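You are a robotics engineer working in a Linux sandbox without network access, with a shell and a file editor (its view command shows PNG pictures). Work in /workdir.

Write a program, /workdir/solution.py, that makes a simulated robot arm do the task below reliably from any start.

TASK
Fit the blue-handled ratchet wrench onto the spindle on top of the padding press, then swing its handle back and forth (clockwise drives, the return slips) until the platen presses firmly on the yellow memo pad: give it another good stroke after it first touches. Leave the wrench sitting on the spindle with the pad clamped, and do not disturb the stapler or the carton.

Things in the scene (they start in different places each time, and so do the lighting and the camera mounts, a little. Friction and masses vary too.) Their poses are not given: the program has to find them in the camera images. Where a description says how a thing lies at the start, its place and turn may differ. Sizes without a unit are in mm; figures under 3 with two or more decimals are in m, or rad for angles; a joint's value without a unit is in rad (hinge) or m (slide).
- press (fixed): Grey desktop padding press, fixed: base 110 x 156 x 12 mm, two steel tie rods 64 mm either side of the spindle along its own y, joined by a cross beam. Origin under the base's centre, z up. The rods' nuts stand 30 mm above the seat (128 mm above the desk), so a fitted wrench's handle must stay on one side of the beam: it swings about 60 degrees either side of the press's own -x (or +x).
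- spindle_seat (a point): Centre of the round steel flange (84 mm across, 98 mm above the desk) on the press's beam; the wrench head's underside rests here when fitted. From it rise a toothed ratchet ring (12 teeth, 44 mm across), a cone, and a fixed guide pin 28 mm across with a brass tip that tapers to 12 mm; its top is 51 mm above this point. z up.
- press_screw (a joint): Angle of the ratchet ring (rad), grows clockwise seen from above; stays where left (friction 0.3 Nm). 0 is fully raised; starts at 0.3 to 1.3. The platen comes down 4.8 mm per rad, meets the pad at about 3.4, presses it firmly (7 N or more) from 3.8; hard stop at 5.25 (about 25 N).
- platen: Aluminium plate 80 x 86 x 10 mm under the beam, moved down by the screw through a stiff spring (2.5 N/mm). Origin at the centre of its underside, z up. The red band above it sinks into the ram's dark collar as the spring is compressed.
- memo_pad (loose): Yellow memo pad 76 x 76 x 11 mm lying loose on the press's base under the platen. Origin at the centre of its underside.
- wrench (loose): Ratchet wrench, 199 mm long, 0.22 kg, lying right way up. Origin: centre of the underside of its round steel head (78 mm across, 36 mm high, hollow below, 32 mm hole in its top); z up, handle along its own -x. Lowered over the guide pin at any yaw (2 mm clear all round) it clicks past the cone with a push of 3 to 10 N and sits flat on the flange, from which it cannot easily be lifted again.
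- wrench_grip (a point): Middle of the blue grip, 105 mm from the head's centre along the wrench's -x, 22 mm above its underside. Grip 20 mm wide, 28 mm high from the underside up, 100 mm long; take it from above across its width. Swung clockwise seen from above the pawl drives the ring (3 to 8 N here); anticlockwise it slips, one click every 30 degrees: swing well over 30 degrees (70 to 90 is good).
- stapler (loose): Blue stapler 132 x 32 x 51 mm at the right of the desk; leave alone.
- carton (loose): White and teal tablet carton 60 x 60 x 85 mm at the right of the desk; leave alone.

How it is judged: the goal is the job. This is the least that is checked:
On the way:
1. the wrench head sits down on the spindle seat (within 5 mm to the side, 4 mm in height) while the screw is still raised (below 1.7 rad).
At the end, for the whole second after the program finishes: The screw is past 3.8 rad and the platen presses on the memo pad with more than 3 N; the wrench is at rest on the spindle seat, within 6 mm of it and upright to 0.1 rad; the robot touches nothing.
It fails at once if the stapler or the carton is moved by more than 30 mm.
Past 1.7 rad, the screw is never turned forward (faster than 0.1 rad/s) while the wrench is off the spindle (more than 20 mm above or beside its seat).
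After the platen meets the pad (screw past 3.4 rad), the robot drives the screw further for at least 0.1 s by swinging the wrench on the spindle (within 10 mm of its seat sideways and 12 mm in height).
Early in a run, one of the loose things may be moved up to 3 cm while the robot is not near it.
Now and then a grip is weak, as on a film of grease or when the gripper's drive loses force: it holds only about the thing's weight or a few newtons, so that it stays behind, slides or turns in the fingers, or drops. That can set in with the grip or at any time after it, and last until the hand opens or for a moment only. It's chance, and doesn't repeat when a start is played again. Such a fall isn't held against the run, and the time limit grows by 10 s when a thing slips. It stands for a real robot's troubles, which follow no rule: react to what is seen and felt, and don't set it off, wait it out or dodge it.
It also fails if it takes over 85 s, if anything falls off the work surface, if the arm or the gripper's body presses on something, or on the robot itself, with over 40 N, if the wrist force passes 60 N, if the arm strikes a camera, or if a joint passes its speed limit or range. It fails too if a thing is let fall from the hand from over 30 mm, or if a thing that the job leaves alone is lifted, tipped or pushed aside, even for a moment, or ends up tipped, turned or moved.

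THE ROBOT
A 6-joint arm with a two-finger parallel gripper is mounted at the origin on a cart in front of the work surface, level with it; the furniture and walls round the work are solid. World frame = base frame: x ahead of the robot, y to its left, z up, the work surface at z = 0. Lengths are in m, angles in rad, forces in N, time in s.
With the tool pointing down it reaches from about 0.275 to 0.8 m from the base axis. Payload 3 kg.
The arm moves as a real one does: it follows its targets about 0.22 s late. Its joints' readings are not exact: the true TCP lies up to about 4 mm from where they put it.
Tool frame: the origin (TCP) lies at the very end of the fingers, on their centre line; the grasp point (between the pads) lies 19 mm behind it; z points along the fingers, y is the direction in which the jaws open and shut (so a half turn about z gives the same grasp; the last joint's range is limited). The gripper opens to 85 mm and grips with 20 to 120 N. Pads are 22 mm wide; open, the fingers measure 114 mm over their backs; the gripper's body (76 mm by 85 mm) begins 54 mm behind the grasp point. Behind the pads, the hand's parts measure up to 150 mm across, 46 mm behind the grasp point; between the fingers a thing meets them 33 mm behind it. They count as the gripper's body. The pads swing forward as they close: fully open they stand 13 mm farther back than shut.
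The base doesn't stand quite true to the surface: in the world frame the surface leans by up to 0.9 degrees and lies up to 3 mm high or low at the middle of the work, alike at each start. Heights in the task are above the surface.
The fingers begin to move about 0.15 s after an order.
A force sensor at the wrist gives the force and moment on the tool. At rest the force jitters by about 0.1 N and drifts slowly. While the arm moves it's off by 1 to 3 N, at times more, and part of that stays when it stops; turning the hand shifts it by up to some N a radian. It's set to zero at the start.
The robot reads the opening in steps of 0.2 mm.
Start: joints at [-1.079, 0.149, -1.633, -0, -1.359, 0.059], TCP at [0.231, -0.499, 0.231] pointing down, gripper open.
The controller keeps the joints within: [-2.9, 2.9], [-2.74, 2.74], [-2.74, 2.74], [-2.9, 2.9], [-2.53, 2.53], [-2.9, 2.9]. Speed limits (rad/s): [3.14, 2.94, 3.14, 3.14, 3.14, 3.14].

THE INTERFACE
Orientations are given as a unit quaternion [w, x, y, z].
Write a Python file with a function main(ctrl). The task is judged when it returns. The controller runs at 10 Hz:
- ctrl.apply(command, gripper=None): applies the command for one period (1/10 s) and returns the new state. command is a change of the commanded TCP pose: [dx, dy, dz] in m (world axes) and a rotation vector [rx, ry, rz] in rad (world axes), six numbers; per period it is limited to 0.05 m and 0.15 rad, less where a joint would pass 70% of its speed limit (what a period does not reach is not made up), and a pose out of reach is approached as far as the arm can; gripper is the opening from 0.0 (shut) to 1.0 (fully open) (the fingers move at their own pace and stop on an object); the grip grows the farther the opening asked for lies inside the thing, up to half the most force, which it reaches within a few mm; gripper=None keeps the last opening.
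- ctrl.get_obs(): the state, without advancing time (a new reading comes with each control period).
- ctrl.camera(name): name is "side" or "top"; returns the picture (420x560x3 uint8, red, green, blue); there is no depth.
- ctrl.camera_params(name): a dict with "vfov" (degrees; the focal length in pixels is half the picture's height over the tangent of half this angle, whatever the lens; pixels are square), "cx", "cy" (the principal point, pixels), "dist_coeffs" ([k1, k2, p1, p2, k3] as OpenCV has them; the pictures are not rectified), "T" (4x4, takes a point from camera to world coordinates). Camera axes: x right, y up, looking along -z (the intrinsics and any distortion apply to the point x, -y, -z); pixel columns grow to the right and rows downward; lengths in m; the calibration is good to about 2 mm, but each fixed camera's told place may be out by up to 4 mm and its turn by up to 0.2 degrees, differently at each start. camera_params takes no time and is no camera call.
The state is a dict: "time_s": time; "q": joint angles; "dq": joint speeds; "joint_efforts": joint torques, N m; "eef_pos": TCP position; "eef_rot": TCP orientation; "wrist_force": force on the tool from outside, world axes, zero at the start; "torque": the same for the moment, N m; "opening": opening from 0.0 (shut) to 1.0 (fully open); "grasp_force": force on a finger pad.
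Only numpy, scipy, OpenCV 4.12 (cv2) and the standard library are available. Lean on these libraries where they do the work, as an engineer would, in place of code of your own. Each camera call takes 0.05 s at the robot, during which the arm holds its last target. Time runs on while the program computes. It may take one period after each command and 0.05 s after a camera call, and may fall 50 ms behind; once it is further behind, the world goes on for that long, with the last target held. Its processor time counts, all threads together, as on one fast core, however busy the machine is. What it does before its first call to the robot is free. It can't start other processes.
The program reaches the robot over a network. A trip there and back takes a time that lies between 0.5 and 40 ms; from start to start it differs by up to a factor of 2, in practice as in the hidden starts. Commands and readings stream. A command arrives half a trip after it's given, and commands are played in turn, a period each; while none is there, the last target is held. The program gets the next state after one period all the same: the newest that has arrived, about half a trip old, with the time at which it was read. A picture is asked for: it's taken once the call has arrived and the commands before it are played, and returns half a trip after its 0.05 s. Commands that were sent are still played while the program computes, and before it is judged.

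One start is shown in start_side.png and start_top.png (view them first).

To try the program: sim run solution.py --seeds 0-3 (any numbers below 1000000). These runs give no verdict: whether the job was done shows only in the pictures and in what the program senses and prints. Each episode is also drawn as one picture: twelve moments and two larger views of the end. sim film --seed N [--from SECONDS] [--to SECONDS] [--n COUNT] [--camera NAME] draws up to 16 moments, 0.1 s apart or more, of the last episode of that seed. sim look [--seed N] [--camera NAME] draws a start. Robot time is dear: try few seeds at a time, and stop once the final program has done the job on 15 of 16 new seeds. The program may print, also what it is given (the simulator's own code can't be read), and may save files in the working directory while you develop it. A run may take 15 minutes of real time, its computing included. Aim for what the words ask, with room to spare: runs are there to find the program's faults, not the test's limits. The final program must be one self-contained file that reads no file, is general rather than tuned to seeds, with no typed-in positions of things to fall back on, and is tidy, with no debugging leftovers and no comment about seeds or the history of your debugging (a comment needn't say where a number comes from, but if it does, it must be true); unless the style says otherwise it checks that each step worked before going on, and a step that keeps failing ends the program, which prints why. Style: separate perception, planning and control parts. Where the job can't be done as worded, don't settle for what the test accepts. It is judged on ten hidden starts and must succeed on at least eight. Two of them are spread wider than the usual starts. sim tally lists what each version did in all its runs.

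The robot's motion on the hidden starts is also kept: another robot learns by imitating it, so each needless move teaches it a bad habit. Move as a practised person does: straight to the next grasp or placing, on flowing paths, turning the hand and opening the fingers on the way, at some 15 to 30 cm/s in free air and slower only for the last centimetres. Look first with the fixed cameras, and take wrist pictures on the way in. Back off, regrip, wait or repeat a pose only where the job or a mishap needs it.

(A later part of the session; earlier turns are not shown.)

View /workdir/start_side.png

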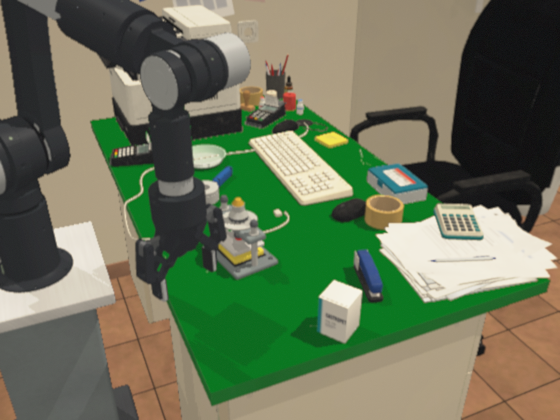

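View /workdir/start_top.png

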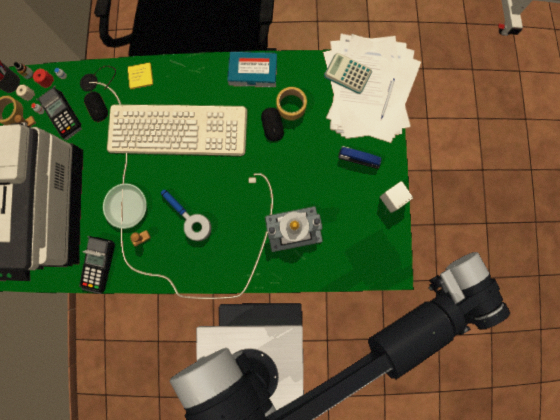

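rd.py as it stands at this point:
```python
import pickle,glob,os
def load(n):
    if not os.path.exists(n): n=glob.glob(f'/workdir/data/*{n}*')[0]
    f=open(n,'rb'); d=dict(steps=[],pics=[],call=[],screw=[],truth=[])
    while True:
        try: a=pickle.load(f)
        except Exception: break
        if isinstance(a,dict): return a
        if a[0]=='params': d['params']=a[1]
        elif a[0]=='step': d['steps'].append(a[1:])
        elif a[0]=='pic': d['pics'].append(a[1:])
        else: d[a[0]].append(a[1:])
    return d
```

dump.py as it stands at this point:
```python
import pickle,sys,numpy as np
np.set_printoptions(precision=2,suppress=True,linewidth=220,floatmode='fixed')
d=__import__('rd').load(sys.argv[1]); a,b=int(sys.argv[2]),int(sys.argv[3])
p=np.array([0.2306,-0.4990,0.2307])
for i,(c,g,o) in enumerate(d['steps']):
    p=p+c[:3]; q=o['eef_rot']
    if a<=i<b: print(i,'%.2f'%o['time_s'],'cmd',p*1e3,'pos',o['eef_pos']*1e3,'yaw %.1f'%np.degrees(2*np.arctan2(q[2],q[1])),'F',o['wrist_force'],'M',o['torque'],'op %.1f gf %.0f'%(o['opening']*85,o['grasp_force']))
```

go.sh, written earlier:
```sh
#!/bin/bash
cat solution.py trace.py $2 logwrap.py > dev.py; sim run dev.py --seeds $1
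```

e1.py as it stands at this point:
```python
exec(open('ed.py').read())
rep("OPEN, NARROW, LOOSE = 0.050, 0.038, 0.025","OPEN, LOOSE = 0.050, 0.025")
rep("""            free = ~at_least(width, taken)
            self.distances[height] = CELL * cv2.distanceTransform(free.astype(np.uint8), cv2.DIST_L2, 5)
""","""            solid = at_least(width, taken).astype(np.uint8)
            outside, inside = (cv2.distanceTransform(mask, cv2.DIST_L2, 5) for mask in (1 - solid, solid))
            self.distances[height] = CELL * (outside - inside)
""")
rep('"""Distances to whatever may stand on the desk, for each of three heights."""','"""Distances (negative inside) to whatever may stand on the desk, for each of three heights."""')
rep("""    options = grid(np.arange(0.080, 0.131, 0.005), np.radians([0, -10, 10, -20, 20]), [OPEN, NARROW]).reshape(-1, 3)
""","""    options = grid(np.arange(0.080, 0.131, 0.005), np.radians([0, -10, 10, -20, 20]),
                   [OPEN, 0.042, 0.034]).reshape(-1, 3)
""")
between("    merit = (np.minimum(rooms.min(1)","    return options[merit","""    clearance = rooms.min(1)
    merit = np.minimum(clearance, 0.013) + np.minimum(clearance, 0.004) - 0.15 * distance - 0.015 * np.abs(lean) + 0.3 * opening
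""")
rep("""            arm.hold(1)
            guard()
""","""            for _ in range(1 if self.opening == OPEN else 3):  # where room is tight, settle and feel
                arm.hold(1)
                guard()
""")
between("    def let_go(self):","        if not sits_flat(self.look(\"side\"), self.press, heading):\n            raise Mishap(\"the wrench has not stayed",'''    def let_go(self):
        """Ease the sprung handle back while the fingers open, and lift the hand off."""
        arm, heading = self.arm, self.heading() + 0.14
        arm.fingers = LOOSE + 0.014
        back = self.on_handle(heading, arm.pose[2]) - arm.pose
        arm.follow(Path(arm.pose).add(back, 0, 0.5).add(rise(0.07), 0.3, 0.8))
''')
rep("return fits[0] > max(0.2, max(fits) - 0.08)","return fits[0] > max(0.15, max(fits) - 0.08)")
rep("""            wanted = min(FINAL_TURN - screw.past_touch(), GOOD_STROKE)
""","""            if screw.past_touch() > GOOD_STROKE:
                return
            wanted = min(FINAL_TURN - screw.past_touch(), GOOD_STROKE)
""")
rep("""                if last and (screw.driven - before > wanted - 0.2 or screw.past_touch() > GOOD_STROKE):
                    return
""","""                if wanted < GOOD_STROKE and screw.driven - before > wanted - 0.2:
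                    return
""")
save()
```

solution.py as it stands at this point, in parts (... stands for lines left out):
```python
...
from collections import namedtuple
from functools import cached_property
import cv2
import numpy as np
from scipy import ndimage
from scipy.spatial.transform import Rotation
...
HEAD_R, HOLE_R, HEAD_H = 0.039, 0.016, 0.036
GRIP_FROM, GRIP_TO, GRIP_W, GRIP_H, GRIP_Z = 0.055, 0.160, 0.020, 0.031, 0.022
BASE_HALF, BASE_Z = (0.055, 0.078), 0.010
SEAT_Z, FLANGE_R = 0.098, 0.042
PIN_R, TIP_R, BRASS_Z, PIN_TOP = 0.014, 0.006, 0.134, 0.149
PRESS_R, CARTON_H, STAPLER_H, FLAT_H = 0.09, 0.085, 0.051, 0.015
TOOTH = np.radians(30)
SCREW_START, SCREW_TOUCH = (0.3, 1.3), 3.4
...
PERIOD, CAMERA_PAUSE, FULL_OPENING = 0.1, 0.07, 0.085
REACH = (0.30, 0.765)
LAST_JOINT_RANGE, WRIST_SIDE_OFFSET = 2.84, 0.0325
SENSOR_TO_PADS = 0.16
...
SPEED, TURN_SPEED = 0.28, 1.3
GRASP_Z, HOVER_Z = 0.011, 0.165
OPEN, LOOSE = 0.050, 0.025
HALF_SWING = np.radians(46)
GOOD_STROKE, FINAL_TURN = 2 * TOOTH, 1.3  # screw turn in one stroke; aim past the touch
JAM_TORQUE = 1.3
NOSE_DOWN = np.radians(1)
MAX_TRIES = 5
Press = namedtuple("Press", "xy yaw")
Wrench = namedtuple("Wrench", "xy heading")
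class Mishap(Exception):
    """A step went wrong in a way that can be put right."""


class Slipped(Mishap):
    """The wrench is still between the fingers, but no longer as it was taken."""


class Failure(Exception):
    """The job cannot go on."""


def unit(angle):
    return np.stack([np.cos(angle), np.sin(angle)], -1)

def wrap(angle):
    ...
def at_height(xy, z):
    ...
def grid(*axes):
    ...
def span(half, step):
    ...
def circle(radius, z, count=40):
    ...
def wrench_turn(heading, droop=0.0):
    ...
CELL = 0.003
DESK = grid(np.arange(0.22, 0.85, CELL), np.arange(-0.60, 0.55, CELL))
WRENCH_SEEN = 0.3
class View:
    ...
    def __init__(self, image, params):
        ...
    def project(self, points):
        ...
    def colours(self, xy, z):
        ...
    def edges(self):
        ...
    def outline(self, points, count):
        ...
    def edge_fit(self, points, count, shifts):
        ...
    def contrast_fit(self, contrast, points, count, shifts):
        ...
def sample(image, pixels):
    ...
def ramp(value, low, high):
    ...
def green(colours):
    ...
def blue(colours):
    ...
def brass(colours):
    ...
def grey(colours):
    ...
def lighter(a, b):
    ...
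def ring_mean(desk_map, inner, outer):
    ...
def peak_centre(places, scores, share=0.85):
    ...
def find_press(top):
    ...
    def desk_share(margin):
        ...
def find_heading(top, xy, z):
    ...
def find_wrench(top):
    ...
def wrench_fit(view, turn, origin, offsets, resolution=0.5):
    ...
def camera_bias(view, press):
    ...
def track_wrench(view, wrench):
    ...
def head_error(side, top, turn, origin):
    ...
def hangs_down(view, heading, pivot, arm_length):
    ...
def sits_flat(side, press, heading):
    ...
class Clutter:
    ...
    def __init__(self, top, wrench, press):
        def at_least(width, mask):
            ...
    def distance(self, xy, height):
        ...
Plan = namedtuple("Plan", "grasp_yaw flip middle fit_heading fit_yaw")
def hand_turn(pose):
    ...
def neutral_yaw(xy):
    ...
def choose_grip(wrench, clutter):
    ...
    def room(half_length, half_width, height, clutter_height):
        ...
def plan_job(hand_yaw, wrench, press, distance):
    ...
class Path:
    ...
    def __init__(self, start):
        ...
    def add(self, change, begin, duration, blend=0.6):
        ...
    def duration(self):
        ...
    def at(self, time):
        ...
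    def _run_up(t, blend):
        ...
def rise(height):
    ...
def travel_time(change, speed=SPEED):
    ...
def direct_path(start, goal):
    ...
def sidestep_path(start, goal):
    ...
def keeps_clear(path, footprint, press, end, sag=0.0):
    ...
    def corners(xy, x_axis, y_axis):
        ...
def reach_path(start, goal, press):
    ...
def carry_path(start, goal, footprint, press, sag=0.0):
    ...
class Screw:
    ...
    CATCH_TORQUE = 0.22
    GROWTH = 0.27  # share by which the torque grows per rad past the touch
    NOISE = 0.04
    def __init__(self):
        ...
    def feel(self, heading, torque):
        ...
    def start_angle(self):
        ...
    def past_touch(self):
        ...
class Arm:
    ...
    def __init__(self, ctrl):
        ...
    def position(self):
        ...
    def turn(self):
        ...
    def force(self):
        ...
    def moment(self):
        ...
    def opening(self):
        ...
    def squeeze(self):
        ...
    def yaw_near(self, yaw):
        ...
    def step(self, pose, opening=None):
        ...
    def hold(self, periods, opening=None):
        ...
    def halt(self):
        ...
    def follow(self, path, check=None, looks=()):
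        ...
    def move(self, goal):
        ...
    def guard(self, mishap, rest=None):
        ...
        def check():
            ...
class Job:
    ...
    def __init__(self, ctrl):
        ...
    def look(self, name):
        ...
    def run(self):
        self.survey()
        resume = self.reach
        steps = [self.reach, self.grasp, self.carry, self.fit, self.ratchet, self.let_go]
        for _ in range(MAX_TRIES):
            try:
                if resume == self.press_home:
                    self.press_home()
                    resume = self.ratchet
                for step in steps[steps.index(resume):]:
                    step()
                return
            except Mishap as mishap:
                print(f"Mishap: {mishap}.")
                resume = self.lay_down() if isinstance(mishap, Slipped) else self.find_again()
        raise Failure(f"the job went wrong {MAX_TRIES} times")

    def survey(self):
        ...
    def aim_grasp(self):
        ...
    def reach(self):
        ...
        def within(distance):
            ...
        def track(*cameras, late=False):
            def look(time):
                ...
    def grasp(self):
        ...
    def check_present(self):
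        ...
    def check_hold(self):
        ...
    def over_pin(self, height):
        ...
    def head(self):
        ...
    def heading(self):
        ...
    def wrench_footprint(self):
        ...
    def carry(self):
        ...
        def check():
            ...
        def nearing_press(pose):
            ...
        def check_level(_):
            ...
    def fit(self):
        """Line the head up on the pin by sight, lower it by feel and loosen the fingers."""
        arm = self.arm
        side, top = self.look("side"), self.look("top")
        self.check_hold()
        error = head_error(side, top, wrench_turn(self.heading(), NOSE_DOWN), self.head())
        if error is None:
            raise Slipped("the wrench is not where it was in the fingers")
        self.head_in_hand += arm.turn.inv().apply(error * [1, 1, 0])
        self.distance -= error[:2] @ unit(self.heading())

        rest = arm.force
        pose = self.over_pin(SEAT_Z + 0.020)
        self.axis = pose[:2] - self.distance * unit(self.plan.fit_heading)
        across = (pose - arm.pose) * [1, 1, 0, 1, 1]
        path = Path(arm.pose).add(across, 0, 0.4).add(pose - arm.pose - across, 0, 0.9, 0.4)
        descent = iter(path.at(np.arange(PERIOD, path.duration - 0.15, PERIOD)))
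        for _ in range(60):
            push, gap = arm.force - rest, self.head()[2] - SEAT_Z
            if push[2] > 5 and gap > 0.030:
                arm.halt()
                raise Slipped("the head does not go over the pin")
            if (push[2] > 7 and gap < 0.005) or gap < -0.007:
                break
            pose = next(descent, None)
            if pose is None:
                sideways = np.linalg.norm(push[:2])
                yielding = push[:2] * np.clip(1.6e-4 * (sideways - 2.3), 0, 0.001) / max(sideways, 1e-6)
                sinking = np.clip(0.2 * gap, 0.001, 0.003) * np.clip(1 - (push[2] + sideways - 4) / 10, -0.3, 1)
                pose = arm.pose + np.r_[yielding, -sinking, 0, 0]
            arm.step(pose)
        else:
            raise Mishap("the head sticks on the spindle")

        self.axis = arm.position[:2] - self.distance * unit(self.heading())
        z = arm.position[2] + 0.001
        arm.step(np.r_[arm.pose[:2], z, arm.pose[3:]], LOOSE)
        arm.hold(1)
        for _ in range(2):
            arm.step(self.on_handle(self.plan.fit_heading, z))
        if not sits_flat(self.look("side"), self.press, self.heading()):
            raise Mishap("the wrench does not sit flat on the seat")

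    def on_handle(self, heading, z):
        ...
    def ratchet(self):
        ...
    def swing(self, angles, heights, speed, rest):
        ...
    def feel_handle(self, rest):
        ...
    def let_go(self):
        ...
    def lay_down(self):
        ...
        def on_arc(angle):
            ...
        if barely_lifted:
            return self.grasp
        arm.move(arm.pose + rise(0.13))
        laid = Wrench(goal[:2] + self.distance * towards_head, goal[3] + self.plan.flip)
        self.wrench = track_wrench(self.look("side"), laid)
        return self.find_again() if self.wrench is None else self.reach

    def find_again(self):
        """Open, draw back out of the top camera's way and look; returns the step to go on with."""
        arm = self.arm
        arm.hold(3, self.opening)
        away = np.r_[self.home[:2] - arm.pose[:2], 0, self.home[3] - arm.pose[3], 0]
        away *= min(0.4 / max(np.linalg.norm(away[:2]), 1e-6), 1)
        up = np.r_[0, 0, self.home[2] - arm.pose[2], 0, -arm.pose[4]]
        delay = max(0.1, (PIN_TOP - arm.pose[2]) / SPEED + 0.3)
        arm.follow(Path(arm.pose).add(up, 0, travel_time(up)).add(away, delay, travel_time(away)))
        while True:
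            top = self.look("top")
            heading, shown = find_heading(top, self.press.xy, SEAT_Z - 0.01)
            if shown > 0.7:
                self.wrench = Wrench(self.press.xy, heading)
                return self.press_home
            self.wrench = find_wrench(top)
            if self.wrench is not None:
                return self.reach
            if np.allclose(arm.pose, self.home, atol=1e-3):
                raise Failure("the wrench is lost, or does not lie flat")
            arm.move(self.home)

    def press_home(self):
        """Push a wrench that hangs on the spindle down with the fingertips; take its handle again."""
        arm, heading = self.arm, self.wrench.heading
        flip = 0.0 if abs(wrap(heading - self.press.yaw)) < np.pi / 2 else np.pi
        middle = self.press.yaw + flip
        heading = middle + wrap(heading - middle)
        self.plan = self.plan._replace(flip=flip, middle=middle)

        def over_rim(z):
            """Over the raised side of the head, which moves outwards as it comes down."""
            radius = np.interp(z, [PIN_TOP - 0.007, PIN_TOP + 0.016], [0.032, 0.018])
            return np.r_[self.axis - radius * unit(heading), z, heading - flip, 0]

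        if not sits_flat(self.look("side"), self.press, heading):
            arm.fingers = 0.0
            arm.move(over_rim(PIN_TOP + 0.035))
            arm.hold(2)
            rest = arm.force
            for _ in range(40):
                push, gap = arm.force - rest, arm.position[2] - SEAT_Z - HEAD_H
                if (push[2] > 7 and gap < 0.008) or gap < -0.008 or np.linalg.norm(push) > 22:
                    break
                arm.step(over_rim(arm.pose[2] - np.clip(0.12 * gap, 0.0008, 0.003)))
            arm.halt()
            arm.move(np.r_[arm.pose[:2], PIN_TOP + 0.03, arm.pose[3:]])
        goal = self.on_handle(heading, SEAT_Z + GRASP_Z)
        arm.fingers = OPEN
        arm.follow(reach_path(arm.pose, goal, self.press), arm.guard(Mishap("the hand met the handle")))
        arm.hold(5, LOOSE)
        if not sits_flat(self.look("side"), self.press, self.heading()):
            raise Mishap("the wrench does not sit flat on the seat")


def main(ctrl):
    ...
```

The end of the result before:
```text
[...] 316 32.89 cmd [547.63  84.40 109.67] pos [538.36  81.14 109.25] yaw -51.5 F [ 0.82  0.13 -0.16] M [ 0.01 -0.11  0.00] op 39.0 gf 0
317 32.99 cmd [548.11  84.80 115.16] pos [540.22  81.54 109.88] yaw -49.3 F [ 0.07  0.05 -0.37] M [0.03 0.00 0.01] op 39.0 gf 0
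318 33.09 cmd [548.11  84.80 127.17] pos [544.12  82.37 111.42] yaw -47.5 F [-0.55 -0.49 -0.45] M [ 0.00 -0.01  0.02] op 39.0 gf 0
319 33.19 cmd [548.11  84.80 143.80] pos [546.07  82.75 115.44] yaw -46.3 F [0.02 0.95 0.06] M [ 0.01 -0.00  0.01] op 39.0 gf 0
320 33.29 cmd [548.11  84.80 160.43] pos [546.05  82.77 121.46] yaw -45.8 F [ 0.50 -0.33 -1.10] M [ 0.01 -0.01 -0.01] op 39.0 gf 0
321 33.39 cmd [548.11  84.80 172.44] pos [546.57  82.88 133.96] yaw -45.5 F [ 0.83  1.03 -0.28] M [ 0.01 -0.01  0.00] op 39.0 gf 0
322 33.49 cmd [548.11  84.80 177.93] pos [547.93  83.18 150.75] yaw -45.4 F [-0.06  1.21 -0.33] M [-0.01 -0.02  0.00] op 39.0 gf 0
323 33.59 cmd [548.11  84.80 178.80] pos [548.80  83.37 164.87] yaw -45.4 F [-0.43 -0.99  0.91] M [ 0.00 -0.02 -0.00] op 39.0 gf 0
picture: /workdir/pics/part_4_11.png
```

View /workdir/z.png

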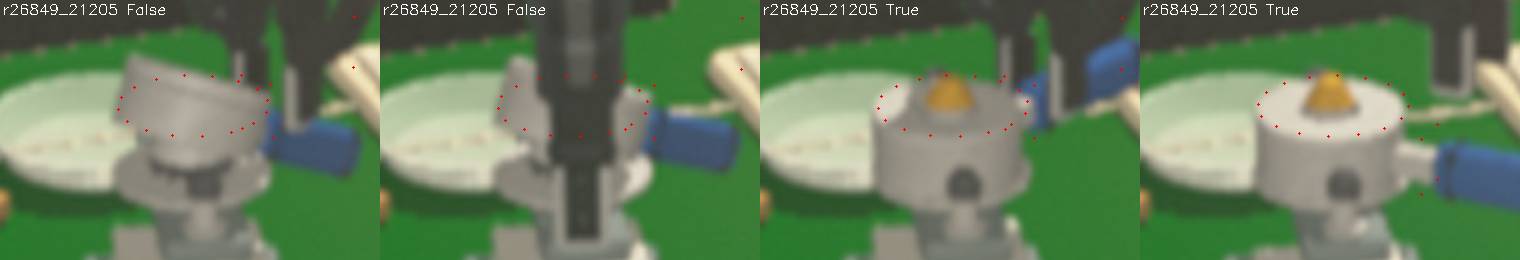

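```bash
cd /workdir && cat > t15.py <<'E'
from solution import *
from rd import load
import glob,sys
for name in sorted(sum([glob.glob(f'data/{a}*') for a in sys.argv[1:]],[])):
    d=load(name); P=d['params']
    try: press=find_press(View(d['pics'][0][2],P['top']))
    except Exception: continue
    B=[b for b in [camera_bias(View(x[2],P['side']),press) for x in d['pics'] if x[0]=='side'] if b is not None]
    out=[]
    for c in d['call']:
        if c[0]!='sits_flat': continue
        pic=[p for p in d['pics'] if p[1]==c[1] and p[0]=='side'][-1]; v=View(pic[2],P['side']); v.bias=B[0]; h=c[2][-1]
        pts=at_height(press.xy,0)+np.vstack([circle(r,z,12) for r,z in ((.008,.138),(.004,.141),(.004,.145))])
        out.append((c[1],bool(sits_flat(v,press,h)),round(float(brass(sample(v.image,v.project(pts))).mean()),2)))
    print(name,out)
E
python t15.py r25 r26
```

```text
data/r25123_44453.pkl []
data/r25123_45296.pkl []
data/r25123_63194.pkl []
data/r25123_89441.pkl []
data/r25199_45296.pkl []
data/r25281_44453.pkl [(163, True, 1.0), (349, True, 1.0)]
data/r25281_63194.pkl [(109, True, 1.0), (351, False, 0.67), (401, False, 0.67), (473, False, 0.62), (500, False, 0.63), (558, False, 0.63), (585, False, 0.63), (645, False, 0.67)]
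data/r25281_89441.pkl [(81, True, 1.0), (265, True, 1.0)]
data/r25282_99952.pkl [(97, True, 1.0), (268, True, 1.0)]
data/r26255_63194.pkl [(83, True, 1.0), (273, True, 1.0)]
data/r26296_63462.pkl [(95, True, 1.0), (271, True, 1.0)]
data/r26296_63671.pkl [(92, True, 1.0), (293, True, 1.0)]
data/r26296_86618.pkl [(81, True, 1.0), (273, True, 1.0)]
data/r26296_89506.pkl [(82, True, 1.0), (313, True, 1.0)]
data/r26331_24433.pkl [(87, True, 1.0), (294, True, 1.0)]
data/r26617_63671.pkl [(95, True, 1.0), (231, True, 1.0)]
data/r26652_63462.pkl [(94, True, 1.0), (227, True, 1.0)]
data/r26653_24433.pkl [(84, True, 1.0), (186, True, 0.97)]
data/r26690_46110.pkl [(93, True, 0.97), (226, True, 0.63)]
data/r26849_21205.pkl [(88, False, 0.0), (116, False, 0.0), (188, True, 0.95), (324, True, 0.96)]
```

```bash
cd /workdir && cat > e1.py <<'E'
exec(open('ed.py').read())
rep("""    return fits[0] > max(0.15, max(fits) - 0.08)
""","""    # The pin's brass tip stands clear of the head only when that is right down.
    tip = at_height(press.xy, 0) + np.vstack([circle(0.008, 0.138), circle(0.004, 0.141), circle(0.004, 0.145)])
    tip_shown = brass(sample(side.image, side.project(tip))).mean()
    return fits[0] > max(0.15, max(fits[1:]) + 0.4 * (0.45 - tip_shown))
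""")
rep('''class Failure(Exception):''','''class Unseated(Mishap):
    """The wrench hangs on the spindle without having clicked home."""


class Failure(Exception):''')
rep("""                resume = self.lay_down() if isinstance(mishap, Slipped) else self.find_again()
""","""                resume = {Slipped: self.lay_down, Unseated: self.stand_clear}.get(type(mishap), self.find_again)()
""")
rep("""        for _ in range(60):
            push, gap""","""        for _ in range(60):
            self.check_present()
            push, gap""")
rep("""            raise Mishap("the wrench does not sit flat on the seat")

    def on_handle""","""            raise Unseated("the wrench has not clicked home")

    def on_handle""")
rep('''    def find_again(self):''','''    def stand_clear(self):
        """Lift the hand off a wrench that hangs on the spindle; returns the step to go on with."""
        arm = self.arm
        self.wrench = Wrench(self.press.xy, self.heading())
        arm.fingers = LOOSE + 0.014
        arm.move(np.r_[arm.pose[:2], PIN_TOP + 0.035, arm.pose[3:]])
        return self.press_home

    def find_again(self):''')
save()
E
python e1.py; python t15.py r2528 r269 r268 r266; python - <<'E'
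from solution import *
import solution as S
from rd import load
import glob
wf=S.wrench_fit; L=[]
def w2(*a,**k): r=wf(*a,**k); L.append(round(float(r.max()),2)); return r
S.wrench_fit=w2
for n in sorted(glob.glob('data/r26*')):
    d=load(n); p=find_press(View(d['pics'][0][2],d['params']['top'])); v=View(d['pics'][2+1][2],d['params']['side']); b=camera_bias(v,p); v.bias=b if b is not None else v.bias; L.clear(); print(sits_flat(v,p,.8),L)
E
(cat weak.py; echo "WEAK_Z,WEAK_OP=0.05,0.02005") > h.py; ./go.sh 12 h.py | cut -c1-170
```

```text
data/r25281_44453.pkl [(163, True, 1.0), (349, True, 1.0)]
data/r25281_63194.pkl [(109, True, 1.0), (351, False, 0.67), (401, False, 0.67), (473, False, 0.62), (500, False, 0.63), (558, False, 0.63), (585, False, 0.63), (645, False, 0.67)]
data/r25281_89441.pkl [(81, True, 1.0), (265, True, 1.0)]
data/r25282_99952.pkl [(97, True, 1.0), (268, True, 1.0)]
data/r26617_63671.pkl [(95, True, 1.0), (231, True, 1.0)]
data/r26652_63462.pkl [(94, True, 1.0), (227, True, 1.0)]
data/r26653_24433.pkl [(84, True, 1.0), (186, True, 0.97)]
data/r26690_46110.pkl [(93, True, 0.97), (226, True, 0.63)]
data/r26849_21205.pkl [(88, False, 0.0), (116, False, 0.0), (188, True, 0.95), (324, True, 0.96)]
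False [0.1, 0.08, 0.12, 0.15]
False [0.09, 0.09, 0.07, 0.08]
False [0.14, 0.08, 0.08, 0.13]
False [0.06, 0.05, 0.1, 0.2]
False [0.11, 0.12, 0.19, 0.22]
False [0.11, 0.06, 0.08, 0.11]
False [0.14, 0.08, 0.08, 0.13]
False [0.09, 0.09, 0.08, 0.09]
False [0.11, 0.06, 0.08, 0.11]
True [0.2, 0.18, 0.27, 0.34]
False [0.11, 0.08, 0.1, 0.11]
seed 12: stopped at 12.17 s: the force at the wrist passed 60 N (12.17 s, 0.11 s of it while the program computed)
  peaks (forces smoothed over 0.04 s; joint_speed as a share of its limit): {'wrist_N': 62.95, 'joint_speed': 0.56}
  printed:
    log /workdir/data/r26954_56291.pkl
    [0 0.1s] find_press Press(xy=array([ 0.4666, -0.1869]), yaw=np.float64(-0.16570498718531826))
    [0 0.1s] find_wrench (Wrench(xy=array([0.5284, 0.095 ]), heading=np.float64(-0.7639307433533482)), [0.78])
    [0 0.2s] plan_job (array([-0.7639,  0.    , -0.1657,  0.6371,  0.6371]), np.float64(0.08))
    [18 2.1s] track_wrench ('top', array([0., 0.]), [0.78])
    [24 2.8s] track_wrench ('side', array([-0.0149,  0.0074]), [0.55])
    [28 3.3s] track_wrench ('side', array([0., 0.]), [0.6])
    [47 5.2s] INJECT
    [52 5.8s] hangs_down (np.False_, [0.19, 0.19, 0.14, 0.04, 0.02])
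    [63 7.1s] head_error (None, [0.07, 0.4])
    [63 7.1s] Mishap: the wrench is not where it was in the fingers.
seed 12 drawn, picture: /workdir/pics/film_27_12.png
1 run
```

```bash
cd /workdir && python dump.py r26954 44 125 | cut -c1-150; sim film --seed 12 --from 5.2 --to 12.1 --n 16 --camera side
```

View /workdir/pics/part_5_12.png

```text
44 4.97 cmd [571.24  47.10  68.67] pos [567.19  46.16  21.79] yaw -43.8 F [ 0.07 -0.06 -2.80] M [-0.06 -0.08  0.01] op 18.5 gf 61
45 5.08 cmd [571.15  46.70  95.11] pos [566.40  46.07  37.17] yaw -43.8 F [-0.77 -0.70 -3.57] M [-0.08 -0.07  0.02] op 18.5 gf 61
46 5.17 cmd [570.56  43.97 121.71] pos [568.17  46.30  58.76] yaw -43.8 F [-0.58  1.85 -2.57] M [-0.06 -0.10  0.00] op 18.5 gf 61
47 5.28 cmd [569.09  37.22 145.13] pos [568.67  46.38  82.61] yaw -43.5 F [ 0.54  0.40 -2.22] M [-0.08 -0.10 -0.00] op 18.5 gf 61
48 5.38 cmd [566.62  25.82 162.74] pos [568.34  46.32 107.38] yaw -42.0 F [-0.47  1.72 -2.54] M [-0.03 -0.10  0.00] op 19.6 gf 19
49 5.47 cmd [563.27  10.41 173.43] pos [567.49  42.99 130.80] yaw -39.1 F [-2.49 -0.63  1.14] M [ 0.03 -0.04  0.00] op 20.1 gf 0
50 5.58 cmd [559.41  -7.32 177.97] pos [565.72  34.17 149.91] yaw -34.8 F [-0.74  0.61  0.12] M [ 0.03 -0.01 -0.00] op 20.1 gf 0
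51 5.67 cmd [555.13 -27.02 178.48] pos [563.06  21.18 163.24] yaw -29.1 F [-0.55 -0.52 -2.56] M [ 0.02 -0.01  0.01] op 20.1 gf 0
52 5.86 cmd [550.85 -46.72 178.67] pos [561.28  -6.94 178.39] yaw -17.5 F [ 0.45 -1.40  1.46] M [-0.03 -0.00  0.00] op 20.1 gf 0
53 5.96 cmd [546.57 -66.41 178.73] pos [558.77 -19.49 180.32] yaw -11.9 F [0.13 0.11 0.35] M [ 0.02 -0.00  0.00] op 20.1 gf 0
54 6.06 cmd [542.29 -86.11 178.75] pos [555.15 -35.15 180.75] yaw -5.0 F [-0.74  0.40  1.24] M [ 0.02 -0.00 -0.01] op 20.1 gf 0
55 6.16 cmd [ 538.01 -105.80  178.76] pos [550.99 -53.54 181.16] yaw 2.7 F [-0.81 -0.80  0.84] M [ 0.01 -0.01  0.02] op 20.1 gf 0
56 6.26 cmd [ 534.18 -123.45  178.76] pos [546.66 -73.28 181.48] yaw 10.8 F [-1.59  1.25  1.21] M [0.01 0.01 0.01] op 20.1 gf 0
57 6.36 cmd [ 532.13 -132.88  178.76] pos [542.46 -92.83 181.71] yaw 18.9 F [ 0.96 -0.50 -0.45] M [-0.03  0.03 -0.01] op 20.1 gf 0
58 6.46 cmd [ 531.06 -137.79  178.76] pos [ 538.86 -109.39  181.71] yaw 25.7 F [ 0.60 -1.17 -0.93] M [-0.04  0.02  0.01] op 20.1 gf 0
59 6.56 cmd [ 530.74 -139.28  178.76] pos [ 536.16 -121.61  181.67] yaw 30.7 F [-1.34 -0.39 -0.70] M [-0.02  0.01  0.02] op 20.1 gf 0
60 6.66 cmd [ 530.72 -139.36  178.76] pos [ 534.37 -129.13  181.60] yaw 33.8 F [-0.26 -0.82  0.52] M [-0.03  0.01 -0.00] op 20.1 gf 0
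61 6.76 cmd [ 530.72 -139.36  178.76] pos [ 533.38 -133.03  181.56] yaw 35.5 F [0.22 0.10 1.00] M [-0.01  0.01  0.01] op 20.1 gf 0
62 6.86 cmd [ 530.72 -139.36  178.76] pos [ 532.80 -135.12  181.49] yaw 36.3 F [0.28 0.16 0.41] M [-0.01  0.01  0.00] op 20.1 gf 0
63 7.18 cmd [ 530.72 -139.36  179.54] pos [ 530.43 -139.02  180.11] yaw 36.5 F [-0.35 -0.09  0.29] M [-0.01  0.01  0.01] op 20.1 gf 0
64 7.28 cmd [ 530.72 -139.36  184.48] pos [ 530.58 -139.45  180.07] yaw 36.5 F [-0.19  0.05  0.15] M [-0.01 -0.00 -0.00] op 20.1 gf 0
65 7.38 cmd [ 530.72 -139.36  195.37] pos [ 530.62 -139.61  180.08] yaw 36.5 F [-0.10  0.03  0.37] M [-0.01  0.00  0.01] op 20.1 gf 0
66 7.48 cmd [ 530.72 -139.36  210.66] pos [ 529.58 -139.45  181.18] yaw 36.5 F [ 0.19  0.20 -0.65] M [-0.01  0.00 -0.00] op 20.1 gf 0
67 7.58 cmd [ 530.72 -138.87  226.28] pos [ 528.15 -139.14  189.85] yaw 36.5 F [ 0.14 -0.24  0.53] M [-0.03  0.03 -0.00] op 20.1 gf 0
68 7.68 cmd [ 530.71 -135.56  238.01] pos [ 529.88 -139.46  204.91] yaw 36.5 F [ 0.24 -0.43 -0.29] M [-0.02  0.01  0.00] op 20.1 gf 0
69 7.78 cmd [ 530.68 -127.38  243.79] pos [ 530.73 -139.61  220.19] yaw 36.0 F [0.74 0.07 0.73] M [ 0.01 -0.02  0.01] op 20.1 gf 0
70 7.88 cmd [ 530.64 -113.57  244.96] pos [ 530.40 -138.73  232.14] yaw 34.5 F [ 0.53 -0.43  0.08] M [-0.05  0.02  0.00] op 20.1 gf 0
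71 7.98 cmd [530.58 -94.89 244.96] pos [ 530.25 -132.46  239.56] yaw 31.7 F [-0.55 -0.60  0.31] M [-0.03  0.01  0.01] op 20.1 gf 0
72 8.08 cmd [530.51 -73.39 244.96] pos [ 531.25 -120.70  244.38] yaw 27.4 F [-1.46 -0.12 -0.90] M [-0.05  0.03  0.00] op 20.1 gf 0
73 8.18 cmd [530.43 -51.40 244.96] pos [ 533.89 -104.38  248.92] yaw 21.7 F [ 0.81 -0.61 -0.52] M [-0.02 -0.00  0.00] op 20.1 gf 0
74 8.28 cmd [530.36 -29.42 244.96] pos [534.53 -84.33 250.12] yaw 14.9 F [ 0.66 -2.11 -0.00] M [-0.00  0.00 -0.00] op 20.1 gf 0
75 8.38 cmd [530.29  -7.43 244.96] pos [534.45 -63.32 250.21] yaw 7.6 F [ 1.34 -1.48 -0.22] M [-0.00  0.00 -0.01] op 20.1 gf 0
76 8.48 cmd [530.22  14.56 244.96] pos [534.52 -41.70 250.33] yaw -0.0 F [-0.34  1.05  0.14] M [-0.01  0.01  0.00] op 20.1 gf 0
77 8.58 cmd [530.14  36.36 244.96] pos [534.62 -19.72 250.45] yaw -7.7 F [-0.51 -1.61 -0.97] M [-0.01 -0.00  0.00] op 20.1 gf 0
78 8.68 cmd [530.08  56.08 244.96] pos [534.39   2.25 250.48] yaw -15.5 F [-1.53  0.49 -0.59] M [-0.00 -0.01 -0.01] op 20.1 gf 0
79 8.78 cmd [530.03  71.37 244.78] pos [533.25  23.69 250.49] yaw -23.0 F [-0.48  0.05  0.17] M [ 0.02 -0.00 -0.00] op 20.1 gf 0
80 8.88 cmd [530.00  81.11 242.64] pos [531.49  43.12 250.47] yaw -29.8 F [-0.06 -0.95  0.69] M [0.02 0.03 0.01] op 20.1 gf 0
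81 8.98 cmd [529.98  85.61 236.34] pos [530.84  59.18 250.32] yaw -35.4 F [0.33 0.29 0.11] M [ 0.04 -0.00  0.01] op 20.1 gf 0
82 9.08 cmd [529.98  86.62 224.79] pos [529.90  70.69 248.43] yaw -39.4 F [0.78 0.53 0.25] M [ 0.03  0.01 -0.01] op 20.1 gf 0
83 9.18 cmd [529.98  86.63 208.33] pos [530.42  77.86 245.40] yaw -41.9 F [ 0.08 -0.72  0.28] M [ 0.03 -0.00  0.00] op 20.1 gf 0
84 9.28 cmd [529.98  86.63 188.58] pos [533.04  82.11 237.86] yaw -43.2 F [-0.41  0.68  0.79] M [ 0.01 -0.03  0.01] op 20.1 gf 0
85 9.38 cmd [529.98  86.63 168.06] pos [532.61  84.19 220.29] yaw -43.7 F [-0.40  0.47 -1.21] M [-0.00 -0.01  0.00] op 20.1 gf 0
86 9.48 cmd [529.98  86.63 149.50] pos [531.58  84.96 200.24] yaw -43.9 F [0.52 0.90 1.05] M [-0.00 -0.01  0.01] op 20.1 gf 0
87 9.58 cmd [529.98  86.63 135.09] pos [531.70  85.40 181.34] yaw -44.0 F [ 0.66 -0.09 -0.03] M [ 0.00 -0.02  0.01] op 20.1 gf 0
88 9.68 cmd [529.98  86.63 125.93] pos [531.72  85.50 163.40] yaw -44.0 F [ 0.34 -0.63 -0.66] M [ 0.01 -0.00  0.01] op 20.1 gf 0
89 9.78 cmd [529.98  86.63 121.69] pos [531.57  85.59 148.04] yaw -44.1 F [ 0.71 -0.16 -0.57] M [-0.01 -0.02 -0.01] op 20.1 gf 0
90 9.88 cmd [529.98  86.63 120.74] pos [531.17  85.57 135.85] yaw -44.0 F [-0.83 -0.53 -0.03] M [-0.01 -0.03  0.02] op 20.1 gf 0
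91 9.98 cmd [529.98  86.63 120.72] pos [530.54  85.87 128.12] yaw -43.9 F [-0.45  0.12 -0.06] M [-0.01 -0.01  0.01] op 20.1 gf 0
92 10.08 cmd [530.07  86.54 120.63] pos [530.36  86.17 124.45] yaw -43.8 F [-0.13 -0.11 -0.22] M [-0.01 -0.01  0.02] op 20.1 gf 0
93 10.18 cmd [530.70  85.94 120.02] pos [530.41  86.36 122.96] yaw -43.8 F [-0.07  0.01  0.01] M [ 0.00 -0.01  0.02] op 20.1 gf 0
94 10.28 cmd [532.25  84.46 118.46] pos [530.54  86.38 122.16] yaw -43.8 F [-0.16  0.17 -0.48] M [-0.01 -0.00  0.01] op 20.1 gf 0
95 10.38 cmd [534.80  82.02 115.74] pos [530.74  86.38 120.97] yaw -43.8 F [-0.18  0.00  0.48] M [ 0.01 -0.02  0.00] op 20.1 gf 0
96 10.48 cmd [538.14  78.82 111.88] pos [530.82  86.36 118.52] yaw -43.7 F [-0.30  0.06  0.45] M [ 0.00 -0.03  0.00] op 20.1 gf 0
97 10.58 cmd [541.83  75.28 107.18] pos [531.04  85.34 114.51] yaw -43.4 F [-0.05  0.19 -0.11] M [ 0.02 -0.01  0.01] op 20.1 gf 0
98 10.68 cmd [545.41  71.85 102.10] pos [533.52  81.88 110.57] yaw -43.5 F [-0.33 -0.07  0.53] M [ 0.00 -0.02  0.01] op 20.1 gf 0
99 10.78 cmd [548.80  68.61  96.77] pos [538.57  77.85 107.53] yaw -43.6 F [ 0.04 -0.49  0.04] M [ 0.00 -0.02  0.01] op 20.1 gf 0
100 10.88 cmd [551.97  65.56  91.20] pos [543.13  73.77 103.58] yaw -43.7 F [-0.85  0.22 -0.05] M [ 0.00 -0.03  0.01] op 20.1 gf 0
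101 10.98 cmd [554.93  62.73  85.41] pos [546.91  69.99  98.71] yaw -43.8 F [0.61 0.30 1.19] M [-0.01 -0.03  0.01] op 20.1 gf 0
102 11.08 cmd [557.67  60.11  79.40] pos [550.39  66.64  93.45] yaw -43.8 F [-0.01  0.10  0.10] M [-0.01 -0.01  0.01] op 20.1 gf 0
103 11.18 cmd [560.17  57.71  73.21] pos [553.58  63.64  87.91] yaw -43.8 F [ 0.08 -0.84 -0.64] M [-0.01 -0.03  0.00] op 20.1 gf 0
104 11.28 cmd [562.43  55.55  66.83] pos [556.46  60.96  82.08] yaw -43.8 F [-0.60  0.28 -0.11] M [ 0.01 -0.03  0.01] op 20.1 gf 0
105 11.38 cmd [564.44  53.62  60.31] pos [559.10  58.51  76.03] yaw -43.8 F [-1.03  0.83 -0.18] M [-0.01 -0.01  0.00] op 20.1 gf 0
106 11.48 cmd [566.20  51.93  53.64] pos [561.49  56.24  69.78] yaw -43.8 F [-1.04 -0.17  0.32] M [-0.01 -0.03 -0.00] op 20.1 gf 0
107 11.58 cmd [567.71  50.49  46.85] pos [563.62  54.29  63.35] yaw -43.8 F [-0.47  0.29  1.22] M [ 0.00 -0.03  0.02] op 20.1 gf 0
108 11.68 cmd [568.95  49.30  39.97] pos [565.48  52.49  56.74] yaw -43.8 F [-0.63  0.46  0.41] M [-0.01 -0.03  0.01] op 20.1 gf 0
109 11.78 cmd [569.92  48.37  33.00] pos [567.09  50.96  50.02] yaw -43.8 F [-0.40  0.40 -0.23] M [-0.00 -0.03 -0.00] op 20.1 gf 0
110 11.88 cmd [570.62  47.70  26.08] pos [568.44  49.67  43.19] yaw -43.8 F [-0.21  0.39 -0.28] M [ 0.00 -0.02  0.01] op 20.1 gf 0
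111 11.98 cmd [571.03  47.31  19.92] pos [569.50  48.65  36.29] yaw -43.8 F [ 0.05 -0.40 -0.24] M [-0.01 -0.01  0.00] op 20.1 gf 0
112 12.08 cmd [571.19  47.15  15.26] pos [570.65  47.84  30.78] yaw -43.8 F [-12.52   4.04  68.73] M [ 0.15  3.13 -0.16] op 20.1 gf 34
picture: /workdir/pics/part_5_12.png
```

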